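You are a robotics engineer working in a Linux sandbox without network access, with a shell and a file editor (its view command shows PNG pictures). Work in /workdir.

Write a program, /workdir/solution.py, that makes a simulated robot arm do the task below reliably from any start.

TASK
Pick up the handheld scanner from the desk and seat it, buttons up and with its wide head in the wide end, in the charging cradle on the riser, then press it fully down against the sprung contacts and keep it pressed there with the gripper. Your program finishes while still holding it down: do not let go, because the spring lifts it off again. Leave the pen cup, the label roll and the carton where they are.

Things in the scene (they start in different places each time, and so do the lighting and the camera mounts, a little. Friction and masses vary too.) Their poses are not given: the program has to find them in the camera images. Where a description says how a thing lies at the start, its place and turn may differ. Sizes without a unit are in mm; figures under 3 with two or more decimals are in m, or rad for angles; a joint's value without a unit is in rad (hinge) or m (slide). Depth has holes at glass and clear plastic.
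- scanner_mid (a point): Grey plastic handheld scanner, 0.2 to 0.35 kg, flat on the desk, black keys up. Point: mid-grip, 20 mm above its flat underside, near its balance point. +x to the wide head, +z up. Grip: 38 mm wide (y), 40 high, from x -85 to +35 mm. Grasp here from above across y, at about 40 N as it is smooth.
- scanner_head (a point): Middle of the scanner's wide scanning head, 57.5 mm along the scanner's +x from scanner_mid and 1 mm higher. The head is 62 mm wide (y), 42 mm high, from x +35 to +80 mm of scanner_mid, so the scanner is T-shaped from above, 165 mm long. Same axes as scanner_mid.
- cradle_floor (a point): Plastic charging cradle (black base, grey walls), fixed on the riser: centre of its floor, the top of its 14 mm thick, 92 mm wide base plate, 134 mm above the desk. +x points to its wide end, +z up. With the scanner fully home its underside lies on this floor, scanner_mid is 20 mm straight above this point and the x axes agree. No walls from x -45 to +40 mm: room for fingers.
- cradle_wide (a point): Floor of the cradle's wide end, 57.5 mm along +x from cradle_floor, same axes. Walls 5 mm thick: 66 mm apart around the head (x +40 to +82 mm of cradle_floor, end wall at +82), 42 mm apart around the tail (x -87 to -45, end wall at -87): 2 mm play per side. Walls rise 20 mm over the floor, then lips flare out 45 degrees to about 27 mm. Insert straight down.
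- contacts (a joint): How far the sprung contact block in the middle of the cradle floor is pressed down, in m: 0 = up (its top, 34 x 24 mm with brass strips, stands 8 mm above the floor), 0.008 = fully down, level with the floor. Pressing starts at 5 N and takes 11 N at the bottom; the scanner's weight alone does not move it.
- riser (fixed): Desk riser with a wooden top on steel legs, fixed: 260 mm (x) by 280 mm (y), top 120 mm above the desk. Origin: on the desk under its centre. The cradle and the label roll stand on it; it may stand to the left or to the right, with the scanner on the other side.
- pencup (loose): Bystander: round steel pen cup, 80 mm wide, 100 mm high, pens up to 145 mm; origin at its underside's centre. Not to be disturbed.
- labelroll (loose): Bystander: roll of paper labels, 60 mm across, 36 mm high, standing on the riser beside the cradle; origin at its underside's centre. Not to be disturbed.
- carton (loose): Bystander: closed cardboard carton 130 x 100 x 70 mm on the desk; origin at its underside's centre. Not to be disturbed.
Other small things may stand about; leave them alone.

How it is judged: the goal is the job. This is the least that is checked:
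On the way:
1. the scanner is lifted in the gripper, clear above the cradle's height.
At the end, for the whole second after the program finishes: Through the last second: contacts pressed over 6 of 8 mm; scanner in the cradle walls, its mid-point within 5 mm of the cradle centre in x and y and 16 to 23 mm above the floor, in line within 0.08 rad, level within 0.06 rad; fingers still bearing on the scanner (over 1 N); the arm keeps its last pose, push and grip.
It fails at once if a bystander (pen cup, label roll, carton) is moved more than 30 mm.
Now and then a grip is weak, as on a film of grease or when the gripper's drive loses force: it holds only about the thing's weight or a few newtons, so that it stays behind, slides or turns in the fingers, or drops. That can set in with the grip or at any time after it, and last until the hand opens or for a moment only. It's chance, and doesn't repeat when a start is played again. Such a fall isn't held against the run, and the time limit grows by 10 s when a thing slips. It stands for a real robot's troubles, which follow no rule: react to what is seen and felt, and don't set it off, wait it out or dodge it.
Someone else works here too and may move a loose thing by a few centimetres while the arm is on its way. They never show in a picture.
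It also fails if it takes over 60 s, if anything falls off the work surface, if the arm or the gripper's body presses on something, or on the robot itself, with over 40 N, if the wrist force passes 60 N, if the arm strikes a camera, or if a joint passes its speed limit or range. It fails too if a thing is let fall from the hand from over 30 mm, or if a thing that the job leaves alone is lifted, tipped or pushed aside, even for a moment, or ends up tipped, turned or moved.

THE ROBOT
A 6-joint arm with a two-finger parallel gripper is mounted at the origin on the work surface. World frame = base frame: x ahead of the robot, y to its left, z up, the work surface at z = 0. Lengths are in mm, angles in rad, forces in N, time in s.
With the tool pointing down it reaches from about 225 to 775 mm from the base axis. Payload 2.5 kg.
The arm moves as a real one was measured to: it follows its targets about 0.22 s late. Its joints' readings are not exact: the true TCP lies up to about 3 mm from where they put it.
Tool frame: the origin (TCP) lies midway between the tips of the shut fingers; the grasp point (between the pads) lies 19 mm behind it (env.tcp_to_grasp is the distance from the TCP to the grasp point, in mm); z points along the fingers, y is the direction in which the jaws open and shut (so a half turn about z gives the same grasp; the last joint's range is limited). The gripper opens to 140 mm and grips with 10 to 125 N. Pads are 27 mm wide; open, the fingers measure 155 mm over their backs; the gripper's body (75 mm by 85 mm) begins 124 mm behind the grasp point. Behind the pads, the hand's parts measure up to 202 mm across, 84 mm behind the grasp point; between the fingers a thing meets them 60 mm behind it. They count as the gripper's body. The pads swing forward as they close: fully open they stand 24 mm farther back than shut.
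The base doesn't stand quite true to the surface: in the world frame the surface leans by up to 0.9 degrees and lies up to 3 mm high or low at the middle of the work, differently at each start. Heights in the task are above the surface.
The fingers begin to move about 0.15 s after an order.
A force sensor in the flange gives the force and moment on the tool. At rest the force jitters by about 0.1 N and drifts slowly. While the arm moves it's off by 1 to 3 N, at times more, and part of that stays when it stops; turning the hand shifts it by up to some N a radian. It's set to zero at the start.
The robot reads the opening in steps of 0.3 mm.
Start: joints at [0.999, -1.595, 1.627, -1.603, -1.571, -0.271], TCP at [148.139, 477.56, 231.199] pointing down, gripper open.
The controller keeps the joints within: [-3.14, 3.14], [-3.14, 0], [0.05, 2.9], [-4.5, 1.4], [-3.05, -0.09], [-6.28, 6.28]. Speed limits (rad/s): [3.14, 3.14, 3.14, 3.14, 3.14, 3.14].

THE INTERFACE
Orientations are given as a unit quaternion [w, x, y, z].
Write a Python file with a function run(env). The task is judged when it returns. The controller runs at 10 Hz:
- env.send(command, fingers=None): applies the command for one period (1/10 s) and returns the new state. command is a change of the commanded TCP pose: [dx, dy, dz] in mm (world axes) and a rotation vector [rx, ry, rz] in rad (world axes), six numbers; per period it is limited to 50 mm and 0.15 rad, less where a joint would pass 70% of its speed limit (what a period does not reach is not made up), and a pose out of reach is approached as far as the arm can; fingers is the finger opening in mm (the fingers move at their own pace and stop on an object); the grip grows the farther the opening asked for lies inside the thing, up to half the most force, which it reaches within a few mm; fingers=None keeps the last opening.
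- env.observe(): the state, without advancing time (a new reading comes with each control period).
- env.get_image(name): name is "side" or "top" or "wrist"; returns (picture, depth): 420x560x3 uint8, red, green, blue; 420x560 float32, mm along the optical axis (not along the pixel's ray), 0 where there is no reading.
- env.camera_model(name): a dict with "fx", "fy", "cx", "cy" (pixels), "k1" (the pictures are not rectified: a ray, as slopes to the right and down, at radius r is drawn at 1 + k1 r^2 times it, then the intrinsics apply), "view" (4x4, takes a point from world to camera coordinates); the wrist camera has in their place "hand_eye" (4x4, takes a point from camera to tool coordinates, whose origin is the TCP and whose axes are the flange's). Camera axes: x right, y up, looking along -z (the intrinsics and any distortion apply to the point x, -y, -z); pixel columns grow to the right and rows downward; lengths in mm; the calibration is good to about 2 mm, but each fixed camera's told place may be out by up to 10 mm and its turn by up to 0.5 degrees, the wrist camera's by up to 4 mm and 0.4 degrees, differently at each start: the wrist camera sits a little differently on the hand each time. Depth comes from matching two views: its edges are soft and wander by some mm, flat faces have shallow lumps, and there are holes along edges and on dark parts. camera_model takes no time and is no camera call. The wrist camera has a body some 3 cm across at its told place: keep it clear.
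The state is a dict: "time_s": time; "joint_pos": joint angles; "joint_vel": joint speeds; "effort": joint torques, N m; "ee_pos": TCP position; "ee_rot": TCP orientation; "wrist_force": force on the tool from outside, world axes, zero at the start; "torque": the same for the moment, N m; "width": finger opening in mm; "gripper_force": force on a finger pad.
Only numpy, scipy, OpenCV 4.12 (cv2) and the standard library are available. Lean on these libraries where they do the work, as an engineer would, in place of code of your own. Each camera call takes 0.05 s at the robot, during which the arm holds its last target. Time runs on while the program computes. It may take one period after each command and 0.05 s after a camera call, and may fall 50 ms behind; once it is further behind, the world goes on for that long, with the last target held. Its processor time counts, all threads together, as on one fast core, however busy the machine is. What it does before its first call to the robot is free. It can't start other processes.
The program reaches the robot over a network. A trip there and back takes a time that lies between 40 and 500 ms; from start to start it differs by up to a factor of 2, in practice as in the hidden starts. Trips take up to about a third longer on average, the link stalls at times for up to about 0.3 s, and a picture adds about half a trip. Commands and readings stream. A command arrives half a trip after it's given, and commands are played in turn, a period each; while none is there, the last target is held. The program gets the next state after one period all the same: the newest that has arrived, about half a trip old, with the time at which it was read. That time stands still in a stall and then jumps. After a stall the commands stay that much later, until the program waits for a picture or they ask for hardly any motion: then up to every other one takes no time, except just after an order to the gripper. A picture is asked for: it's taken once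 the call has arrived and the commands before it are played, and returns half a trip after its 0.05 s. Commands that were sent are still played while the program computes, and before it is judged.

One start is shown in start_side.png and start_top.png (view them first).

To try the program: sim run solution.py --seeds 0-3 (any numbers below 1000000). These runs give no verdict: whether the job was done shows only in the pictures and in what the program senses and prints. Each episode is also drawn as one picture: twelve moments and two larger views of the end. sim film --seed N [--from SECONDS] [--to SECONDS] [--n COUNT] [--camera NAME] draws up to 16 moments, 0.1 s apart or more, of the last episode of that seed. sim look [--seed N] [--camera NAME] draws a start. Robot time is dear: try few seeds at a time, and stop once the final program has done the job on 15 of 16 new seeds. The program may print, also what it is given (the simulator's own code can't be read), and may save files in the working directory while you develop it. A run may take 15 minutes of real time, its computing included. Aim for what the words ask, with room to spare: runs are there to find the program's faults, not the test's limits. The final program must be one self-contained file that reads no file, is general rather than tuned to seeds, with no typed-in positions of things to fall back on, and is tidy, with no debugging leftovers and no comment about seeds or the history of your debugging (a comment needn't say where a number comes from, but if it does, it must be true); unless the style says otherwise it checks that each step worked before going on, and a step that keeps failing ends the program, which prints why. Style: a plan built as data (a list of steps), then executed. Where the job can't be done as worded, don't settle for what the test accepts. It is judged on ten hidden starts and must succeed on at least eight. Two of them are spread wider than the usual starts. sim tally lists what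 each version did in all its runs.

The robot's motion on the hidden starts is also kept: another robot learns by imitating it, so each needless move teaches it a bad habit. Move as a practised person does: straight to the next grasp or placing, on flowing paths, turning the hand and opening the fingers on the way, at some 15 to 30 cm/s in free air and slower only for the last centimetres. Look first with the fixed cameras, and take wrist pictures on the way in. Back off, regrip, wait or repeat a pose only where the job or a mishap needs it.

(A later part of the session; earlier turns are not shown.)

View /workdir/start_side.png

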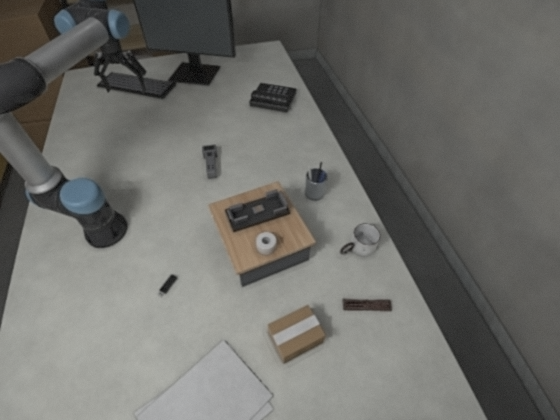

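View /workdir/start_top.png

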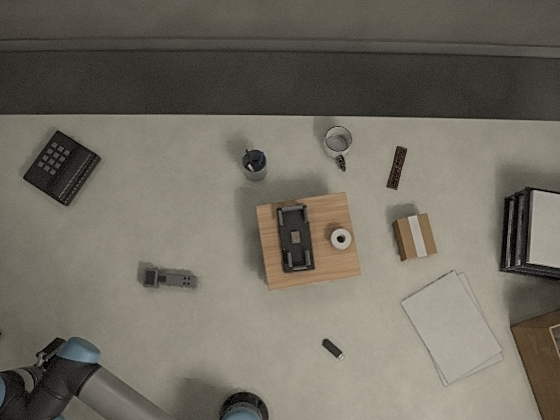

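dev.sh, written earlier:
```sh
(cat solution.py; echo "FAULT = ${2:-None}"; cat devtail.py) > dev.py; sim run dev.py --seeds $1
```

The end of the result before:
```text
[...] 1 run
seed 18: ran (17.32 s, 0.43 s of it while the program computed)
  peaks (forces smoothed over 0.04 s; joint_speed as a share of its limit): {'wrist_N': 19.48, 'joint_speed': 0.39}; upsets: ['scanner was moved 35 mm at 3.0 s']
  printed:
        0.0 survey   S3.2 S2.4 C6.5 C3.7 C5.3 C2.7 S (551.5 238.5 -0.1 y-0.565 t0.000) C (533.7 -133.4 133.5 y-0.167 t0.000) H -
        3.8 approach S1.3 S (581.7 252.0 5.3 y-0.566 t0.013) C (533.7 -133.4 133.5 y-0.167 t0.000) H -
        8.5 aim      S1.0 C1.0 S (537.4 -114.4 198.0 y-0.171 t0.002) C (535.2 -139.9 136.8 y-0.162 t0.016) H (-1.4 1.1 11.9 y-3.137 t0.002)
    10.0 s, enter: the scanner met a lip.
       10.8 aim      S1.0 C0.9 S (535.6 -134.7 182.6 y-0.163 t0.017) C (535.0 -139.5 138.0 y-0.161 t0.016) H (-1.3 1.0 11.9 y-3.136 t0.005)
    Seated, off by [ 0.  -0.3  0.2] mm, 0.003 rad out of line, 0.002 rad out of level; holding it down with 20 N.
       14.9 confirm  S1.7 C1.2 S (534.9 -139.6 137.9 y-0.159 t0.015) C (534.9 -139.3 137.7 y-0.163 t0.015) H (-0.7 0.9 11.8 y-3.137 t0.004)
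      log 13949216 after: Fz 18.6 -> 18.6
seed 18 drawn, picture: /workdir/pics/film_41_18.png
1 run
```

```bash
cd /workdir; sed -n '/^# -* the job/,$p' solution.py; python3 -m pyflakes solution.py 2>/dev/null; md5sum solution.py; sim run solution.py --seeds 200-207
```

```text
# ---------------------------------------------------------------- the job

def easing(gap):
    """Feed for one period that comes to rest about a millimetre beyond gap."""
    return np.clip(0.45 * (gap + 1.1), 0, 2.0)


class Job:
    def __init__(self, env):
        self.arm = Arm(env)
        self.fixed_cameras = [Camera(env, "top", 1), Camera(env, "side", 1)]
        self.scanner = None     # where it was last seen
        self.cradle = None
        self.held = None        # the scanner in the hand's frame
        self.picked_at = None   # waypoint
        self.free_force = None  # wrist reading with the scanner touching nothing

    def grasp_waypoint(self, clearance):
        """The hand across the scanner's grip, whichever way round needs less turning."""
        yaw = self.arm.target[3]
        above = self.scanner @ make_pose((0, 0, clearance))
        return min((waypoint_of(above @ turn @ POINT_DOWN, yaw) for turn in (np.eye(4), HALF_TURN)),
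                   key=lambda waypoint: abs(waypoint[3] - yaw))

    def seat_waypoint(self, height):
        """The hand when the held scanner is at height over its place in the cradle."""
        hand = self.cradle @ make_pose((0, 0, height)) @ np.linalg.inv(self.held)
        return waypoint_of(hand, self.arm.target[3])

    def hand_is_empty(self):
        shut = self.arm.state["width"] < SQUEEZE + 2
        return self.arm.recent("gripper_force", 2 if shut else 5).max() < 0.7

    def push(self, readings=2):
        """The force on the held scanner from what it touches."""
        return self.arm.recent("wrist_force", readings).mean(0) - self.free_force

    def watch_grip(self):
        if self.hand_is_empty():
            raise Mishap("the scanner slipped out of the fingers")

    def close_on_scanner(self, path):
        """Go down along path and grip."""
        arm = self.arm
        rest = arm.recent("wrist_force", 3).mean(0)

        def watch_fingers():
            if np.linalg.norm(arm.state["wrist_force"] - rest) > 12:
                raise Bump("the fingers ran into something")

        arm.follow(path, 130, fingers=OPEN, watch=watch_fingers)
        if not arm.hold_until(lambda: arm.state["gripper_force"] > 30, 1.5, SQUEEZE):
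            raise Mishap("the fingers got no firm grip")
        if arm.state["width"] > 41:
            raise Mishap("the fingers are not across the scanner's grip")
        self.held = relative(hand_pose(arm.target), self.scanner)

    def feed(self, depth):
        """One period straight down into the cradle."""
        self.arm.step_to(self.arm.target - np.r_[depth * self.cradle[:3, 2], 0, 0, 0])

    def release(self):
        self.arm.hold_until(lambda: self.arm.state["width"] > 50, 1.0, OPEN)

    def locate_cradle(self, view, span):
        fit = fit_cradle(view, self.cradle[:2, 3], yaw_of(self.cradle), span)
        if fit.misfit > misfit_limit(view):
            raise Mishap("the wrist camera does not make out the cradle")
        self.cradle = fit.pose

    def measure(self, span):
        """From one wrist picture, the scanner in the hand and the cradle under it."""
        view, hand = self.arm.look()
        scanner = find_scanner(view, hand @ self.held)
        if scanner is None or np.linalg.norm(relative(hand, scanner)[:3, 3]) > 32:
            raise Mishap("the scanner does not sit in the fingers")
        self.scanner, self.held = scanner, relative(hand, scanner)
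        self.locate_cradle(view, span)

    # Steps

    def survey(self):
        views = [camera.desk_view() for camera in self.fixed_cameras]
        self.scanner = merge([find_scanner(view) for view in views])
        self.cradle = merge([find_cradle(view) for view in views])
        if self.scanner is None or self.cradle is None:
            raise Mishap(f"the {'scanner' if self.scanner is None else 'cradle'} is not to be seen")

    def approach(self):
        arm = self.arm
        goal = unwound(self.grasp_waypoint(LOOK_HEIGHT), np.pi)
        height = max(arm.target[2], goal[2])
        if np.linalg.norm((goal - arm.target)[:2]) > 50:
            height = max(height, TRAVEL_HEIGHT)
        arm.follow(arch(arm.target, goal, height), last=LOOK_SPEED, fingers=OPEN)
        scanner = find_scanner(arm.look()[0], self.scanner)
        if scanner is None:
            raise Mishap("the scanner is not under the hand")
        self.scanner = scanner

    def grasp(self):
        start, goal = self.arm.target, self.grasp_waypoint(TIP_CLEARANCE)
        lined_up = self.grasp_waypoint(SCANNER_TOP + 10)
        entry = self.grasp_waypoint(SCANNER_TOP - 5)
        self.close_on_scanner(np.vstack([bezier(start, lined_up, entry), bezier(entry, goal)]))

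    def carry(self):
        arm = self.arm
        self.picked_at = arm.target
        goal = unwound(self.seat_waypoint(HOVER_HEIGHT), 2 * np.pi)
        # Stopping a little short lets the wrist camera see the cradle past the scanner.
        heading = (goal - arm.target)[:2]
        goal[:2] -= 18 * heading / max(np.linalg.norm(heading), 1)
        if self.held[0, 0] > 0:  # the wide head is under the camera
            goal[:2] -= 10 * self.cradle[:2, 0]
        path = arch(arm.target, goal, max(CARRY_HEIGHT, arm.target[2] + 50))
        arm.follow(path, last=LOOK_SPEED, watch=self.watch_grip)

    def aim(self):
        self.measure(span=30)
        if tilt_of(self.held) > 0.3:
            raise Mishap("the scanner has turned in the fingers")

    def lower(self):
        """Line up over the cradle on the way down to its lips."""
        arm = self.arm
        entry, goal = self.seat_waypoint(LIP_TOP + 3), self.seat_waypoint(LIP_TOP - 2)
        path = np.vstack([bezier(arm.target, self.seat_waypoint(LIP_TOP + 18), entry),
                          bezier(entry, goal)])
        forces = [arm.state["wrist_force"]]

        def watch():
            self.watch_grip()
            forces.append(arm.state["wrist_force"])
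            self.free_force = np.median(forces, axis=0)
            if np.linalg.norm(self.push()) > 12:
                raise Bump("the scanner ran into the cradle")

        arm.follow(path, 90, last=20, watch=watch)

    def enter(self):
        """Feed in between the walls, slowly enough past their tops to feel a lip in time."""
        arm = self.arm
        floor = self.seat_waypoint(0)[2]
        for _ in range(40):
            if arm.state["ee_pos"][2] < floor + CONTACT_TRAVEL + 6:
                return
            self.watch_grip()
            if self.push(1)[2] > 4.5:
                arm.unload()
                raise Mishap("the scanner met a lip")
            gap = arm.target[2] - floor
            self.feed(1.0 if gap > WALL_TOP - 4 else easing(gap))
        raise Mishap("the hand does not come down")

    def press(self):
        """Feed down until the push holds steady."""
        arm = self.arm
        floor = seen = self.seat_waypoint(0)[2]
        for _ in range(70):
            z, push = arm.state["ee_pos"][2], self.push(1)[2]
            if push < 2.5:  # not on the contacts yet, so the floor is a full travel lower
                floor = np.clip(z + 1 - CONTACT_TRAVEL, seen - 5, floor)
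            if z < floor - 4.5 or (z < floor - 0.5 and push < 6):
                raise Mishap("the fingers slide along the scanner")
            unfelt = -sum(step[2] for step in list(arm.steps)[:5])  # sent, but not yet in a reading
            if -3 < push - PRESS_FORCE < 7 and abs(unfelt) < 0.45:
                return
            wanted = (PRESS_FORCE - push) / STIFFNESS - unfelt
            if push < SPRING_FORCE + 2:  # the spring's force tells how far off the floor is
                felt = z - (SPRING_FORCE - push) / SPRING_RATE if push > 4 else floor
                gap = arm.target[2] - np.clip(felt, floor, floor + 1.5)
                self.feed(max(easing(gap), 0.4 * (wanted + 0.5)))
            elif push < PRESS_FORCE + 7 and wanted > -1.5:
                self.feed(max(0.5 * wanted, 0))
            else:
                self.feed(min(0.4 * wanted, 0))
        raise Mishap("the push does not settle")

    def confirm(self):
        self.measure(span=6)
        error = relative(self.cradle, self.scanner)
        if (np.abs(error[:2, 3]).max() > 4 or error[2, 3] > 1.6
                or abs(yaw_of(error)) > 0.06 or tilt_of(error) > 0.045):
            raise Mishap(f"the scanner is not home: off by {error[:3, 3].round(1)} mm")
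        self.arm.step_to(self.arm.target)
        if self.push()[2] < 14 or self.arm.state["gripper_force"] < 20:
            raise Mishap("the push or the grip has faded")
        print(f"Seated, off by {error[:3, 3].round(1)} mm, {abs(yaw_of(error)):.3f} rad out of line, "
              f"{tilt_of(error):.3f} rad out of level; holding it down with {self.push()[2]:.0f} N.")

    # Steps after a mishap

    def back_off(self):
        """Rise clear of the lips for a fresh look: touching one turns the scanner in the fingers."""
        self.watch_grip()
        arm = self.arm
        clear = at_height(arm.target, self.seat_waypoint(LIP_TOP + 25)[2])
        arm.follow(bezier(arm.target, clear), 90, watch=self.watch_grip)

    def regrip(self):
        """Open the hand on the resting scanner and take a fresh grip; returns the view used."""
        self.release()
        view, hand = self.arm.look()
        scanner = find_scanner(view, self.scanner)
        if scanner is None:
            raise Mishap("the scanner is not where it was")
        self.scanner = scanner
        offset = relative(scanner, hand)
        if abs(offset[1, 3]) > 10 or abs(np.sin(yaw_of(offset))) > 0.2:
            raise Mishap("the scanner is not between the fingers")
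        self.close_on_scanner(bezier(self.arm.target, self.grasp_waypoint(TIP_CLEARANCE)))
        return view

    def regrip_in_cradle(self):
        self.scanner = self.cradle @ make_pose((0, 0, CONTACT_TRAVEL))
        self.locate_cradle(self.regrip(), span=6)

    def check_walls(self):
        error = relative(self.cradle, self.scanner)
        if error[2, 3] > CONTACT_TRAVEL + 4 or tilt_of(error) > 0.13:
            raise Mishap("the scanner is not between the walls")

    def set_down(self):
        """Put a badly held scanner back where it lay."""
        arm = self.arm
        if self.hand_is_empty():
            return
        above = at_height(self.picked_at, self.picked_at[2] + 70)
        height = max(arm.target[2], above[2])
        if np.linalg.norm((above - arm.target)[:2]) > 50:
            height = max(height, CARRY_HEIGHT)
        arm.follow(arch(arm.target, above, height), last=2 * LOOK_SPEED, watch=self.watch_grip)
        self.free_force = arm.recent("wrist_force", 3).mean(0)
        while arm.target[2] > self.picked_at[2] and self.push()[2] < 10:
            self.watch_grip()
            feed = np.clip(0.13 * (arm.target[2] - self.picked_at[2]), 1.5, 7)
            arm.step_to(at_height(arm.target, arm.target[2] - feed))
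        self.release()

    def search(self):
        """Find the scanner again, from higher up and with the fingers wide if need be."""
        arm = self.arm
        if not self.hand_is_empty():
            self.release()
        lowest = max(arm.target[2], self.scanner[2, 3] + LOOK_HEIGHT)
        for height, opening in ((lowest, OPEN), (max(lowest, SEARCH_HEIGHT), 140)):
            arm.follow(bezier(arm.target, at_height(arm.target, height)), fingers=opening)
            arm.hold_until(lambda: abs(arm.state["width"] - opening) < 5, 1.0, opening)
            scanner = find_scanner(arm.look()[0])
            for camera in self.fixed_cameras:
                if scanner is None:
                    scanner = find_scanner(camera.desk_view())
            if scanner is not None:
                self.scanner = scanner
                return
        raise Mishap("no scanner lying top up is to be seen")


Step = namedtuple("Step", "name action then on_mishap")
DONE, GIVE_UP = "done", "give up"

PLAN = [
    Step("survey", Job.survey, then="approach", on_mishap="survey"),
    Step("approach", Job.approach, then="grasp", on_mishap="search"),
    Step("grasp", Job.grasp, then="carry", on_mishap="regrip"),
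    Step("carry", Job.carry, then="aim", on_mishap="set down"),
    Step("aim", Job.aim, then="lower", on_mishap="set down"),
    Step("lower", Job.lower, then="enter", on_mishap="back off"),
    Step("enter", Job.enter, then="press", on_mishap="back off"),
    Step("press", Job.press, then="confirm", on_mishap="regrip in cradle"),
    Step("confirm", Job.confirm, then=DONE, on_mishap="regrip in cradle"),
    # Only after a mishap:
    Step("back off", Job.back_off, then="aim", on_mishap="regrip in cradle"),
    Step("regrip", Job.regrip, then="carry", on_mishap="search"),
    Step("regrip in cradle", Job.regrip_in_cradle, then="check walls", on_mishap="search"),
    Step("check walls", Job.check_walls, then="press", on_mishap="carry"),
    Step("set down", Job.set_down, then="search", on_mishap="search"),
    Step("search", Job.search, then="approach", on_mishap=GIVE_UP),
]


def run(env):
    job = Job(env)
    steps = {step.name: step for step in PLAN}
    failures = Counter()
    name = PLAN[0].name
    while name != DONE:
        step = steps[name]
        try:
            step.action(job)
            name = step.then
        except Mishap as mishap:
            print(f"{job.arm.state['time_s']:.1f} s, {step.name}: {mishap}.")
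            failures[step.name] += 1
            name = step.on_mishap
            if name == GIVE_UP or failures[step.name] >= MAX_FAILURES:
                print(f"Giving up at step '{step.name}': {mishap}.")
                return
c01f48c5b92f1799d361cc0bcae00570  solution.py
seed 200: ran (15.71 s, 0.35 s of it while the program computed)
  peaks (forces smoothed over 0.04 s; joint_speed as a share of its limit): {'wrist_N': 15.93, 'joint_speed': 0.36}
  printed:
    Seated, off by [-0.4  0.6  0.2] mm, 0.009 rad out of line, 0.001 rad out of level; holding it down with 17 N.
seed 201: ran (15.5 s, 0.33 s of it while the program computed)
  peaks (forces smoothed over 0.04 s; joint_speed as a share of its limit): {'wrist_N': 19.03, 'joint_speed': 0.26}
  printed:
    Seated, off by [0.6 0.5 0.2] mm, 0.008 rad out of line, 0.002 rad out of level; holding it down with 20 N.
seed 202: ran (15.22 s, 0.43 s of it while the program computed)
  peaks (forces smoothed over 0.04 s; joint_speed as a share of its limit): {'wrist_N': 19.65, 'joint_speed': 0.31}
  printed:
    Seated, off by [-0.   0.4  0.1] mm, 0.002 rad out of line, 0.002 rad out of level; holding it down with 20 N.
seed 203: ran (15.13 s, 0.37 s of it while the program computed)
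  peaks (forces smoothed over 0.04 s; joint_speed as a share of its limit): {'wrist_N': 17.16, 'joint_speed': 0.27}; upsets: ['scanner was moved 23 mm at 4.3 s']
  printed:
    Seated, off by [ 0.8  1.1 -0. ] mm, 0.006 rad out of line, 0.004 rad out of level; holding it down with 18 N.
seed 204: ran (15.89 s, 0.39 s of it while the program computed)
  peaks (forces smoothed over 0.04 s; joint_speed as a share of its limit): {'wrist_N': 16.23, 'joint_speed': 0.29}
  printed:
    Seated, off by [-3.1  0.9  0.1] mm, 0.001 rad out of line, 0.003 rad out of level; holding it down with 17 N.
seed 205: ran (15.48 s, 0.38 s of it while the program computed)
  peaks (forces smoothed over 0.04 s; joint_speed as a share of its limit): {'wrist_N': 16.0, 'joint_speed': 0.54}; upsets: ['scanner was moved 21 mm at 4.1 s']
  printed:
    Seated, off by [0.8 1.  0.2] mm, 0.004 rad out of line, 0.000 rad out of level; holding it down with 17 N.
seed 206: ran (15.64 s, 0.38 s of it while the program computed)
  peaks (forces smoothed over 0.04 s; joint_speed as a share of its limit): {'wrist_N': 18.54, 'joint_speed': 0.5}; upsets: ['scanner was moved 22 mm at 4.4 s']
  printed:
    Seated, off by [0.6 1.1 0.1] mm, 0.010 rad out of line, 0.001 rad out of level; holding it down with 20 N.
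seed 207: ran (15.27 s, 0.38 s of it while the program computed)
  peaks (forces smoothed over 0.04 s; joint_speed as a share of its limit): {'wrist_N': 19.77, 'joint_speed': 0.27}; upsets: ['scanner was moved 16 mm at 3.3 s']
  printed:
    Seated, off by [0.1 0.9 0.4] mm, 0.003 rad out of line, 0.002 rad out of level; holding it down with 18 N.
seed 200 drawn, picture: /workdir/pics/film_49_200.png
seed 201 drawn, picture: /workdir/pics/film_49_201.png
seed 202 drawn, picture: /workdir/pics/film_49_202.png
seed 203 drawn, picture: /workdir/pics/film_49_203.png
seed 204 drawn, picture: /workdir/pics/film_49_204.png
seed 205 drawn, picture: /workdir/pics/film_49_205.png
seed 206 drawn, picture: /workdir/pics/film_49_206.png
seed 207 drawn, picture: /workdir/pics/film_49_207.png
8 run
```

View /workdir/pics/film_49_204.png

```bash
cd /workdir; sim run solution.py --seeds 208-215
```

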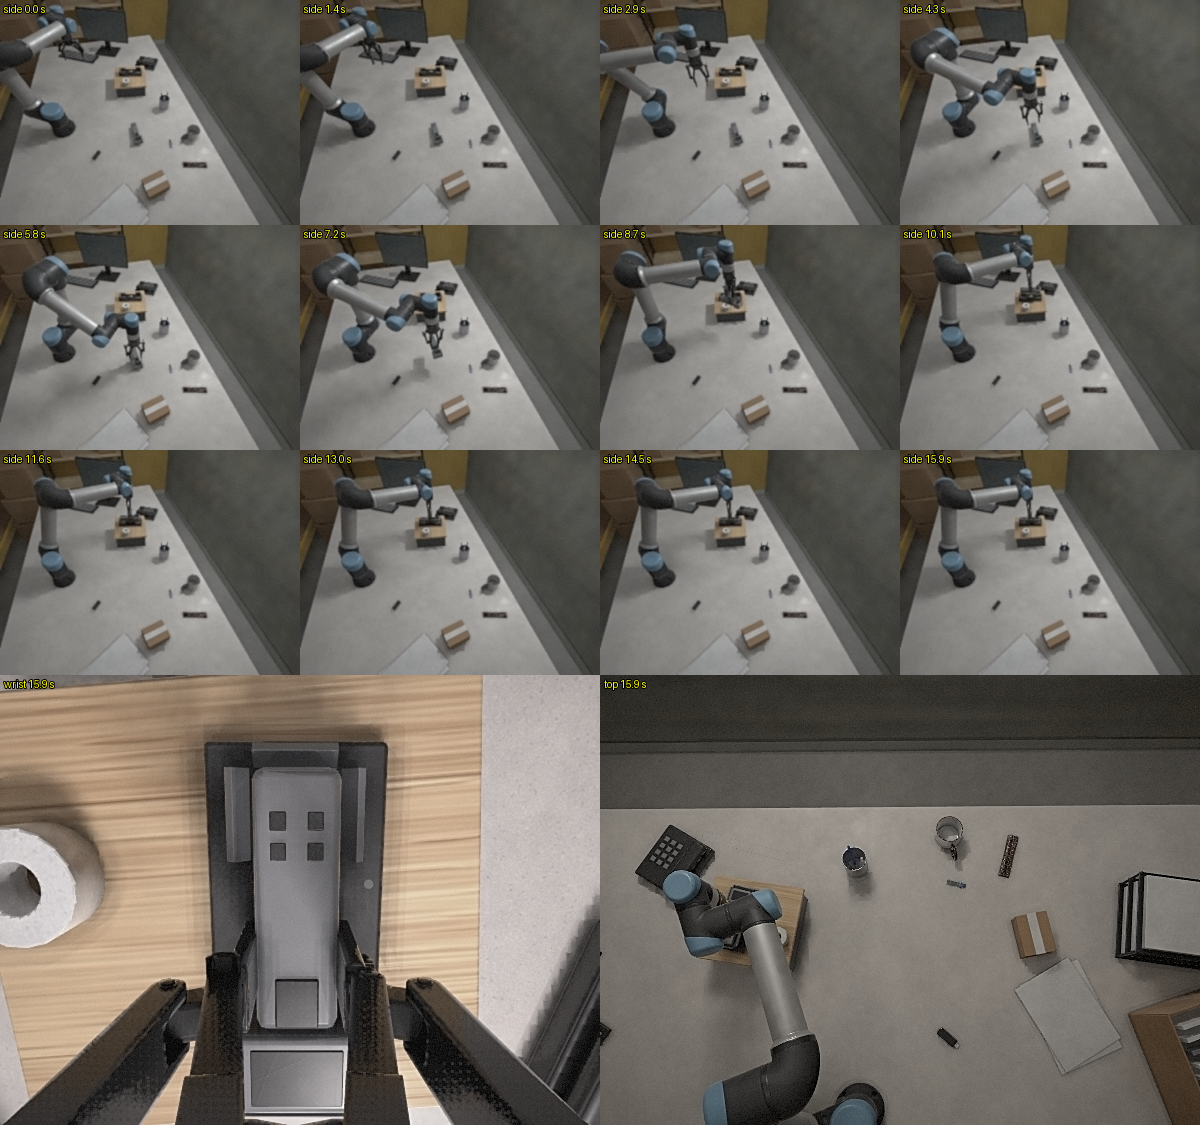

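```text
seed 208: ran (15.0 s, 0.35 s of it while the program computed)
  peaks (forces smoothed over 0.04 s; joint_speed as a share of its limit): {'wrist_N': 16.92, 'joint_speed': 0.3}
  printed:
    Seated, off by [0.1 0.4 0.2] mm, 0.001 rad out of line, 0.001 rad out of level; holding it down with 18 N.
seed 209: ran (14.59 s, 0.36 s of it while the program computed)
  peaks (forces smoothed over 0.04 s; joint_speed as a share of its limit): {'wrist_N': 17.68, 'joint_speed': 0.48}
  printed:
    Seated, off by [-0.4 -0.2  0.2] mm, 0.008 rad out of line, 0.001 rad out of level; holding it down with 19 N.
seed 210: ran (14.65 s, 0.38 s of it while the program computed)
  peaks (forces smoothed over 0.04 s; joint_speed as a share of its limit): {'wrist_N': 16.06, 'joint_speed': 0.48}; upsets: ['scanner was moved 23 mm at 3.4 s']
  printed:
    Seated, off by [-0.4 -0.5  0.1] mm, 0.014 rad out of line, 0.001 rad out of level; holding it down with 18 N.
seed 211: ran (15.52 s, 0.37 s of it while the program computed)
  peaks (forces smoothed over 0.04 s; joint_speed as a share of its limit): {'wrist_N': 17.66, 'joint_speed': 0.47}; upsets: ['scanner was moved 22 mm at 4.3 s']
  printed:
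    Seated, off by [ 0.7 -0.2 -0. ] mm, 0.003 rad out of line, 0.002 rad out of level; holding it down with 18 N.
seed 212: ran (12.87 s, 0.33 s of it while the program computed)
  peaks (forces smoothed over 0.04 s; joint_speed as a share of its limit): {'wrist_N': 17.66, 'joint_speed': 0.46}
  printed:
    Seated, off by [ 0.1 -0.   0.2] mm, 0.025 rad out of line, 0.002 rad out of level; holding it down with 18 N.
seed 213: ran (13.62 s, 0.38 s of it while the program computed)
  peaks (forces smoothed over 0.04 s; joint_speed as a share of its limit): {'wrist_N': 16.43, 'joint_speed': 0.45}
  printed:
    Seated, off by [ 0.4 -0.1  0. ] mm, 0.013 rad out of line, 0.001 rad out of level; holding it down with 18 N.
seed 214: ran (14.31 s, 0.39 s of it while the program computed)
  peaks (forces smoothed over 0.04 s; joint_speed as a share of its limit): {'wrist_N': 16.26, 'joint_speed': 0.45}; upsets: ['scanner was moved 24 mm at 3.6 s']
  printed:
    Seated, off by [0.8 0.4 0.1] mm, 0.004 rad out of line, 0.001 rad out of level; holding it down with 17 N.
seed 215: ran (16.55 s, 0.44 s of it while the program computed)
  peaks (forces smoothed over 0.04 s; joint_speed as a share of its limit): {'wrist_N': 18.2, 'joint_speed': 0.52}; upsets: ['scanner was moved 25 mm at 4.3 s']
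  printed:
    Seated, off by [0.6 0.8 0.1] mm, 0.007 rad out of line, 0.000 rad out of level; holding it down with 19 N.
seed 208 drawn, picture: /workdir/pics/film_57_208.png
seed 209 drawn, picture: /workdir/pics/film_57_209.png
seed 210 drawn, picture: /workdir/pics/film_57_210.png
seed 211 drawn, picture: /workdir/pics/film_57_211.png
seed 212 drawn, picture: /workdir/pics/film_57_212.png
seed 213 drawn, picture: /workdir/pics/film_57_213.png
seed 214 drawn, picture: /workdir/pics/film_57_214.png
seed 215 drawn, picture: /workdir/pics/film_57_215.png
8 run
```

```bash
cd /workdir; python3 - <<'E'
import cv2,glob,numpy as np
ims=[]
for s in range(200,216):
    im=cv2.imread(glob.glob(f'pics/film_*_{s}.png')[0])[675:1125,0:600]; im=cv2.resize((255*(im/255)**.75).astype('u1'),(480,360)); cv2.putText(im,str(s),(400,25),0,.8,(0,255,255),2); ims.append(im)
cv2.imwrite('m.png',np.vstack([np.hstack(ims[i:i+4]) for i in range(0,16,4)]))
E
sim tally | tail -12; md5sum solution.py; grep -n -i "seed\|debug\|open(" solution.py
```

View /workdir/m.png

```text
version 16, dev.py: 2 runs, on seeds 102,105; peak wrist force 34 N, highest fall 0 mm, largest shift of a thing to be left alone 0 mm
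version 17, dev.py: 1 runs, on seeds 105; peak wrist force 19 N, highest fall 0 mm, largest shift of a thing to be left alone 0 mm
version 18, dev.py: 1 runs, on seeds 102; peak wrist force 60 N, highest fall 0 mm, largest shift of a thing to be left alone 0 mm
version 19, dev.py: 1 runs, on seeds 15; peak wrist force 19 N, highest fall 1 mm, largest shift of a thing to be left alone 0 mm
version 20, dev.py: 1 runs, on seeds 102; peak wrist force 61 N, highest fall 0 mm, largest shift of a thing to be left alone 0 mm
version 21, dev.py: 1 runs, on seeds 16; peak wrist force 18 N, highest fall 2 mm, largest shift of a thing to be left alone 0 mm
version 22, dev.py: 1 runs, on seeds 102; peak wrist force 61 N, highest fall 0 mm, largest shift of a thing to be left alone 0 mm
version 23, dev.py: 1 runs, on seeds 102; peak wrist force 20 N, highest fall 0 mm, largest shift of a thing to be left alone 0 mm
version 24, dev.py: 1 runs, on seeds 16; peak wrist force 17 N, highest fall 0 mm, largest shift of a thing to be left alone 0 mm
version 25, dev.py: 1 runs, on seeds 17; peak wrist force 16 N, highest fall 0 mm, largest shift of a thing to be left alone 0 mm
version 26, dev.py: 1 runs, on seeds 18; peak wrist force 20 N, highest fall 0 mm, largest shift of a thing to be left alone 0 mm
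version 27, solution.py as it stands: 16 runs, on seeds 200-215; peak wrist force 20 N, highest fall 0 mm, largest shift of a thing to be left alone 0 mm
c01f48c5b92f1799d361cc0bcae00570  solution.py
```

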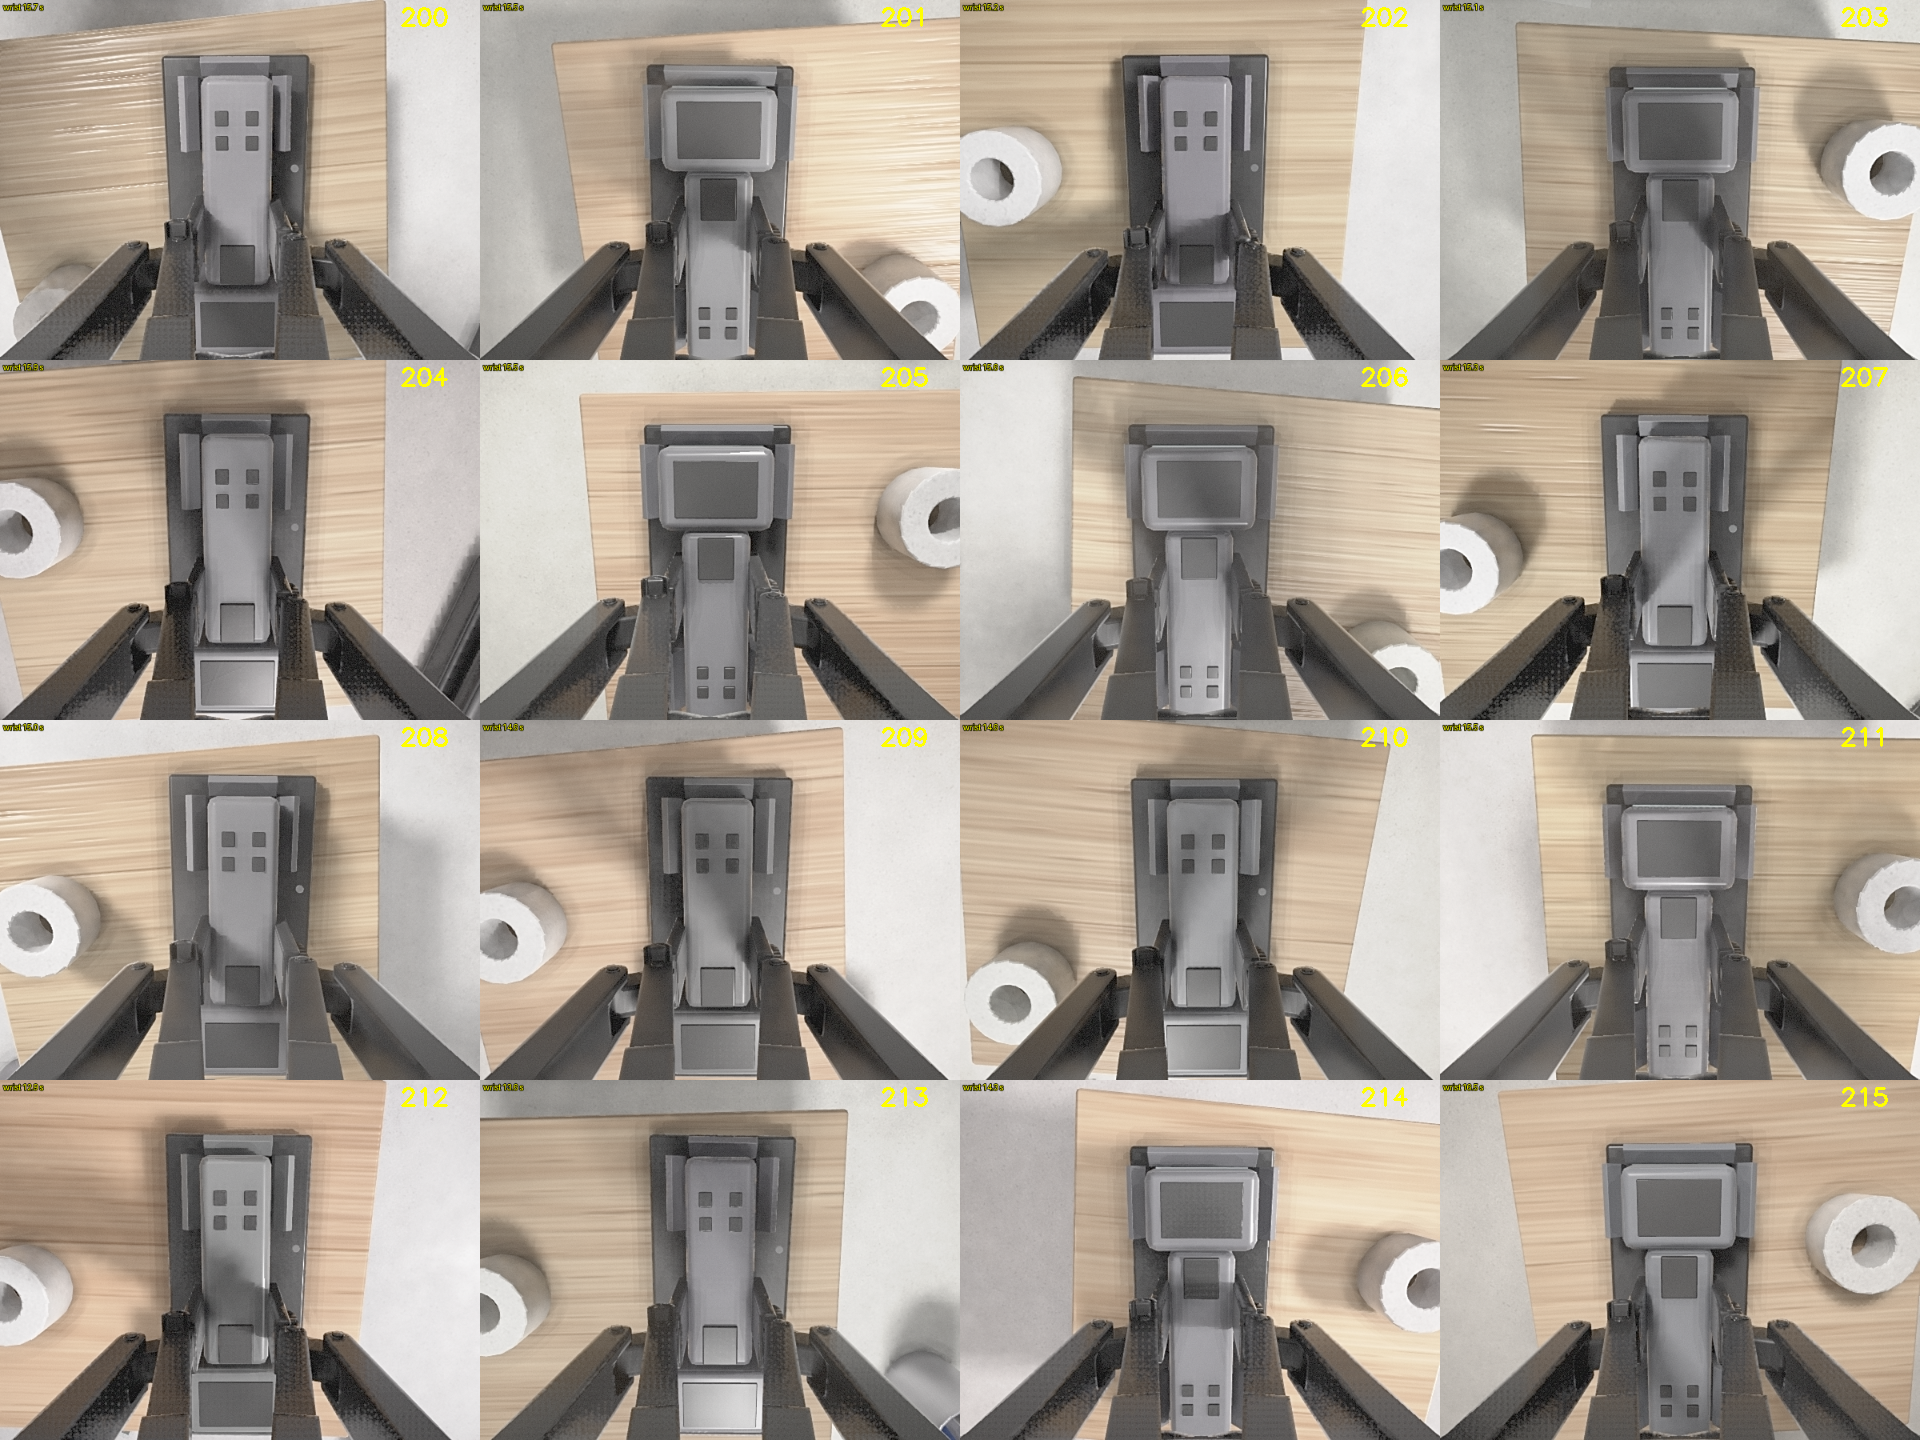

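```bash
cd /workdir; sim tally | head -17; rm -rf data __pycache__ m.png m2.png m3.png probe*.py t[0-9].py v[0-9].py lib0.py coarse.py percept.py pl.py ov.py sh.py dev.py dev.sh devtail.py; ls; md5sum solution.py
```

```text
versions 1-15: 29 runs
version 16, dev.py: 2 runs, on seeds 102,105; peak wrist force 34 N, highest fall 0 mm, largest shift of a thing to be left alone 0 mm
version 17, dev.py: 1 runs, on seeds 105; peak wrist force 19 N, highest fall 0 mm, largest shift of a thing to be left alone 0 mm
version 18, dev.py: 1 runs, on seeds 102; peak wrist force 60 N, highest fall 0 mm, largest shift of a thing to be left alone 0 mm
version 19, dev.py: 1 runs, on seeds 15; peak wrist force 19 N, highest fall 1 mm, largest shift of a thing to be left alone 0 mm
version 20, dev.py: 1 runs, on seeds 102; peak wrist force 61 N, highest fall 0 mm, largest shift of a thing to be left alone 0 mm
version 21, dev.py: 1 runs, on seeds 16; peak wrist force 18 N, highest fall 2 mm, largest shift of a thing to be left alone 0 mm
version 22, dev.py: 1 runs, on seeds 102; peak wrist force 61 N, highest fall 0 mm, largest shift of a thing to be left alone 0 mm
version 23, dev.py: 1 runs, on seeds 102; peak wrist force 20 N, highest fall 0 mm, largest shift of a thing to be left alone 0 mm
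version 24, dev.py: 1 runs, on seeds 16; peak wrist force 17 N, highest fall 0 mm, largest shift of a thing to be left alone 0 mm
version 25, dev.py: 1 runs, on seeds 17; peak wrist force 16 N, highest fall 0 mm, largest shift of a thing to be left alone 0 mm
version 26, dev.py: 1 runs, on seeds 18; peak wrist force 20 N, highest fall 0 mm, largest shift of a thing to be left alone 0 mm
version 27, solution.py as it stands: 16 runs, on seeds 200-215; peak wrist force 20 N, highest fall 0 mm, largest shift of a thing to be left alone 0 mm
pics
solution.py
start_side.png
start_top.png
c01f48c5b92f1799d361cc0bcae00570  solution.py
```

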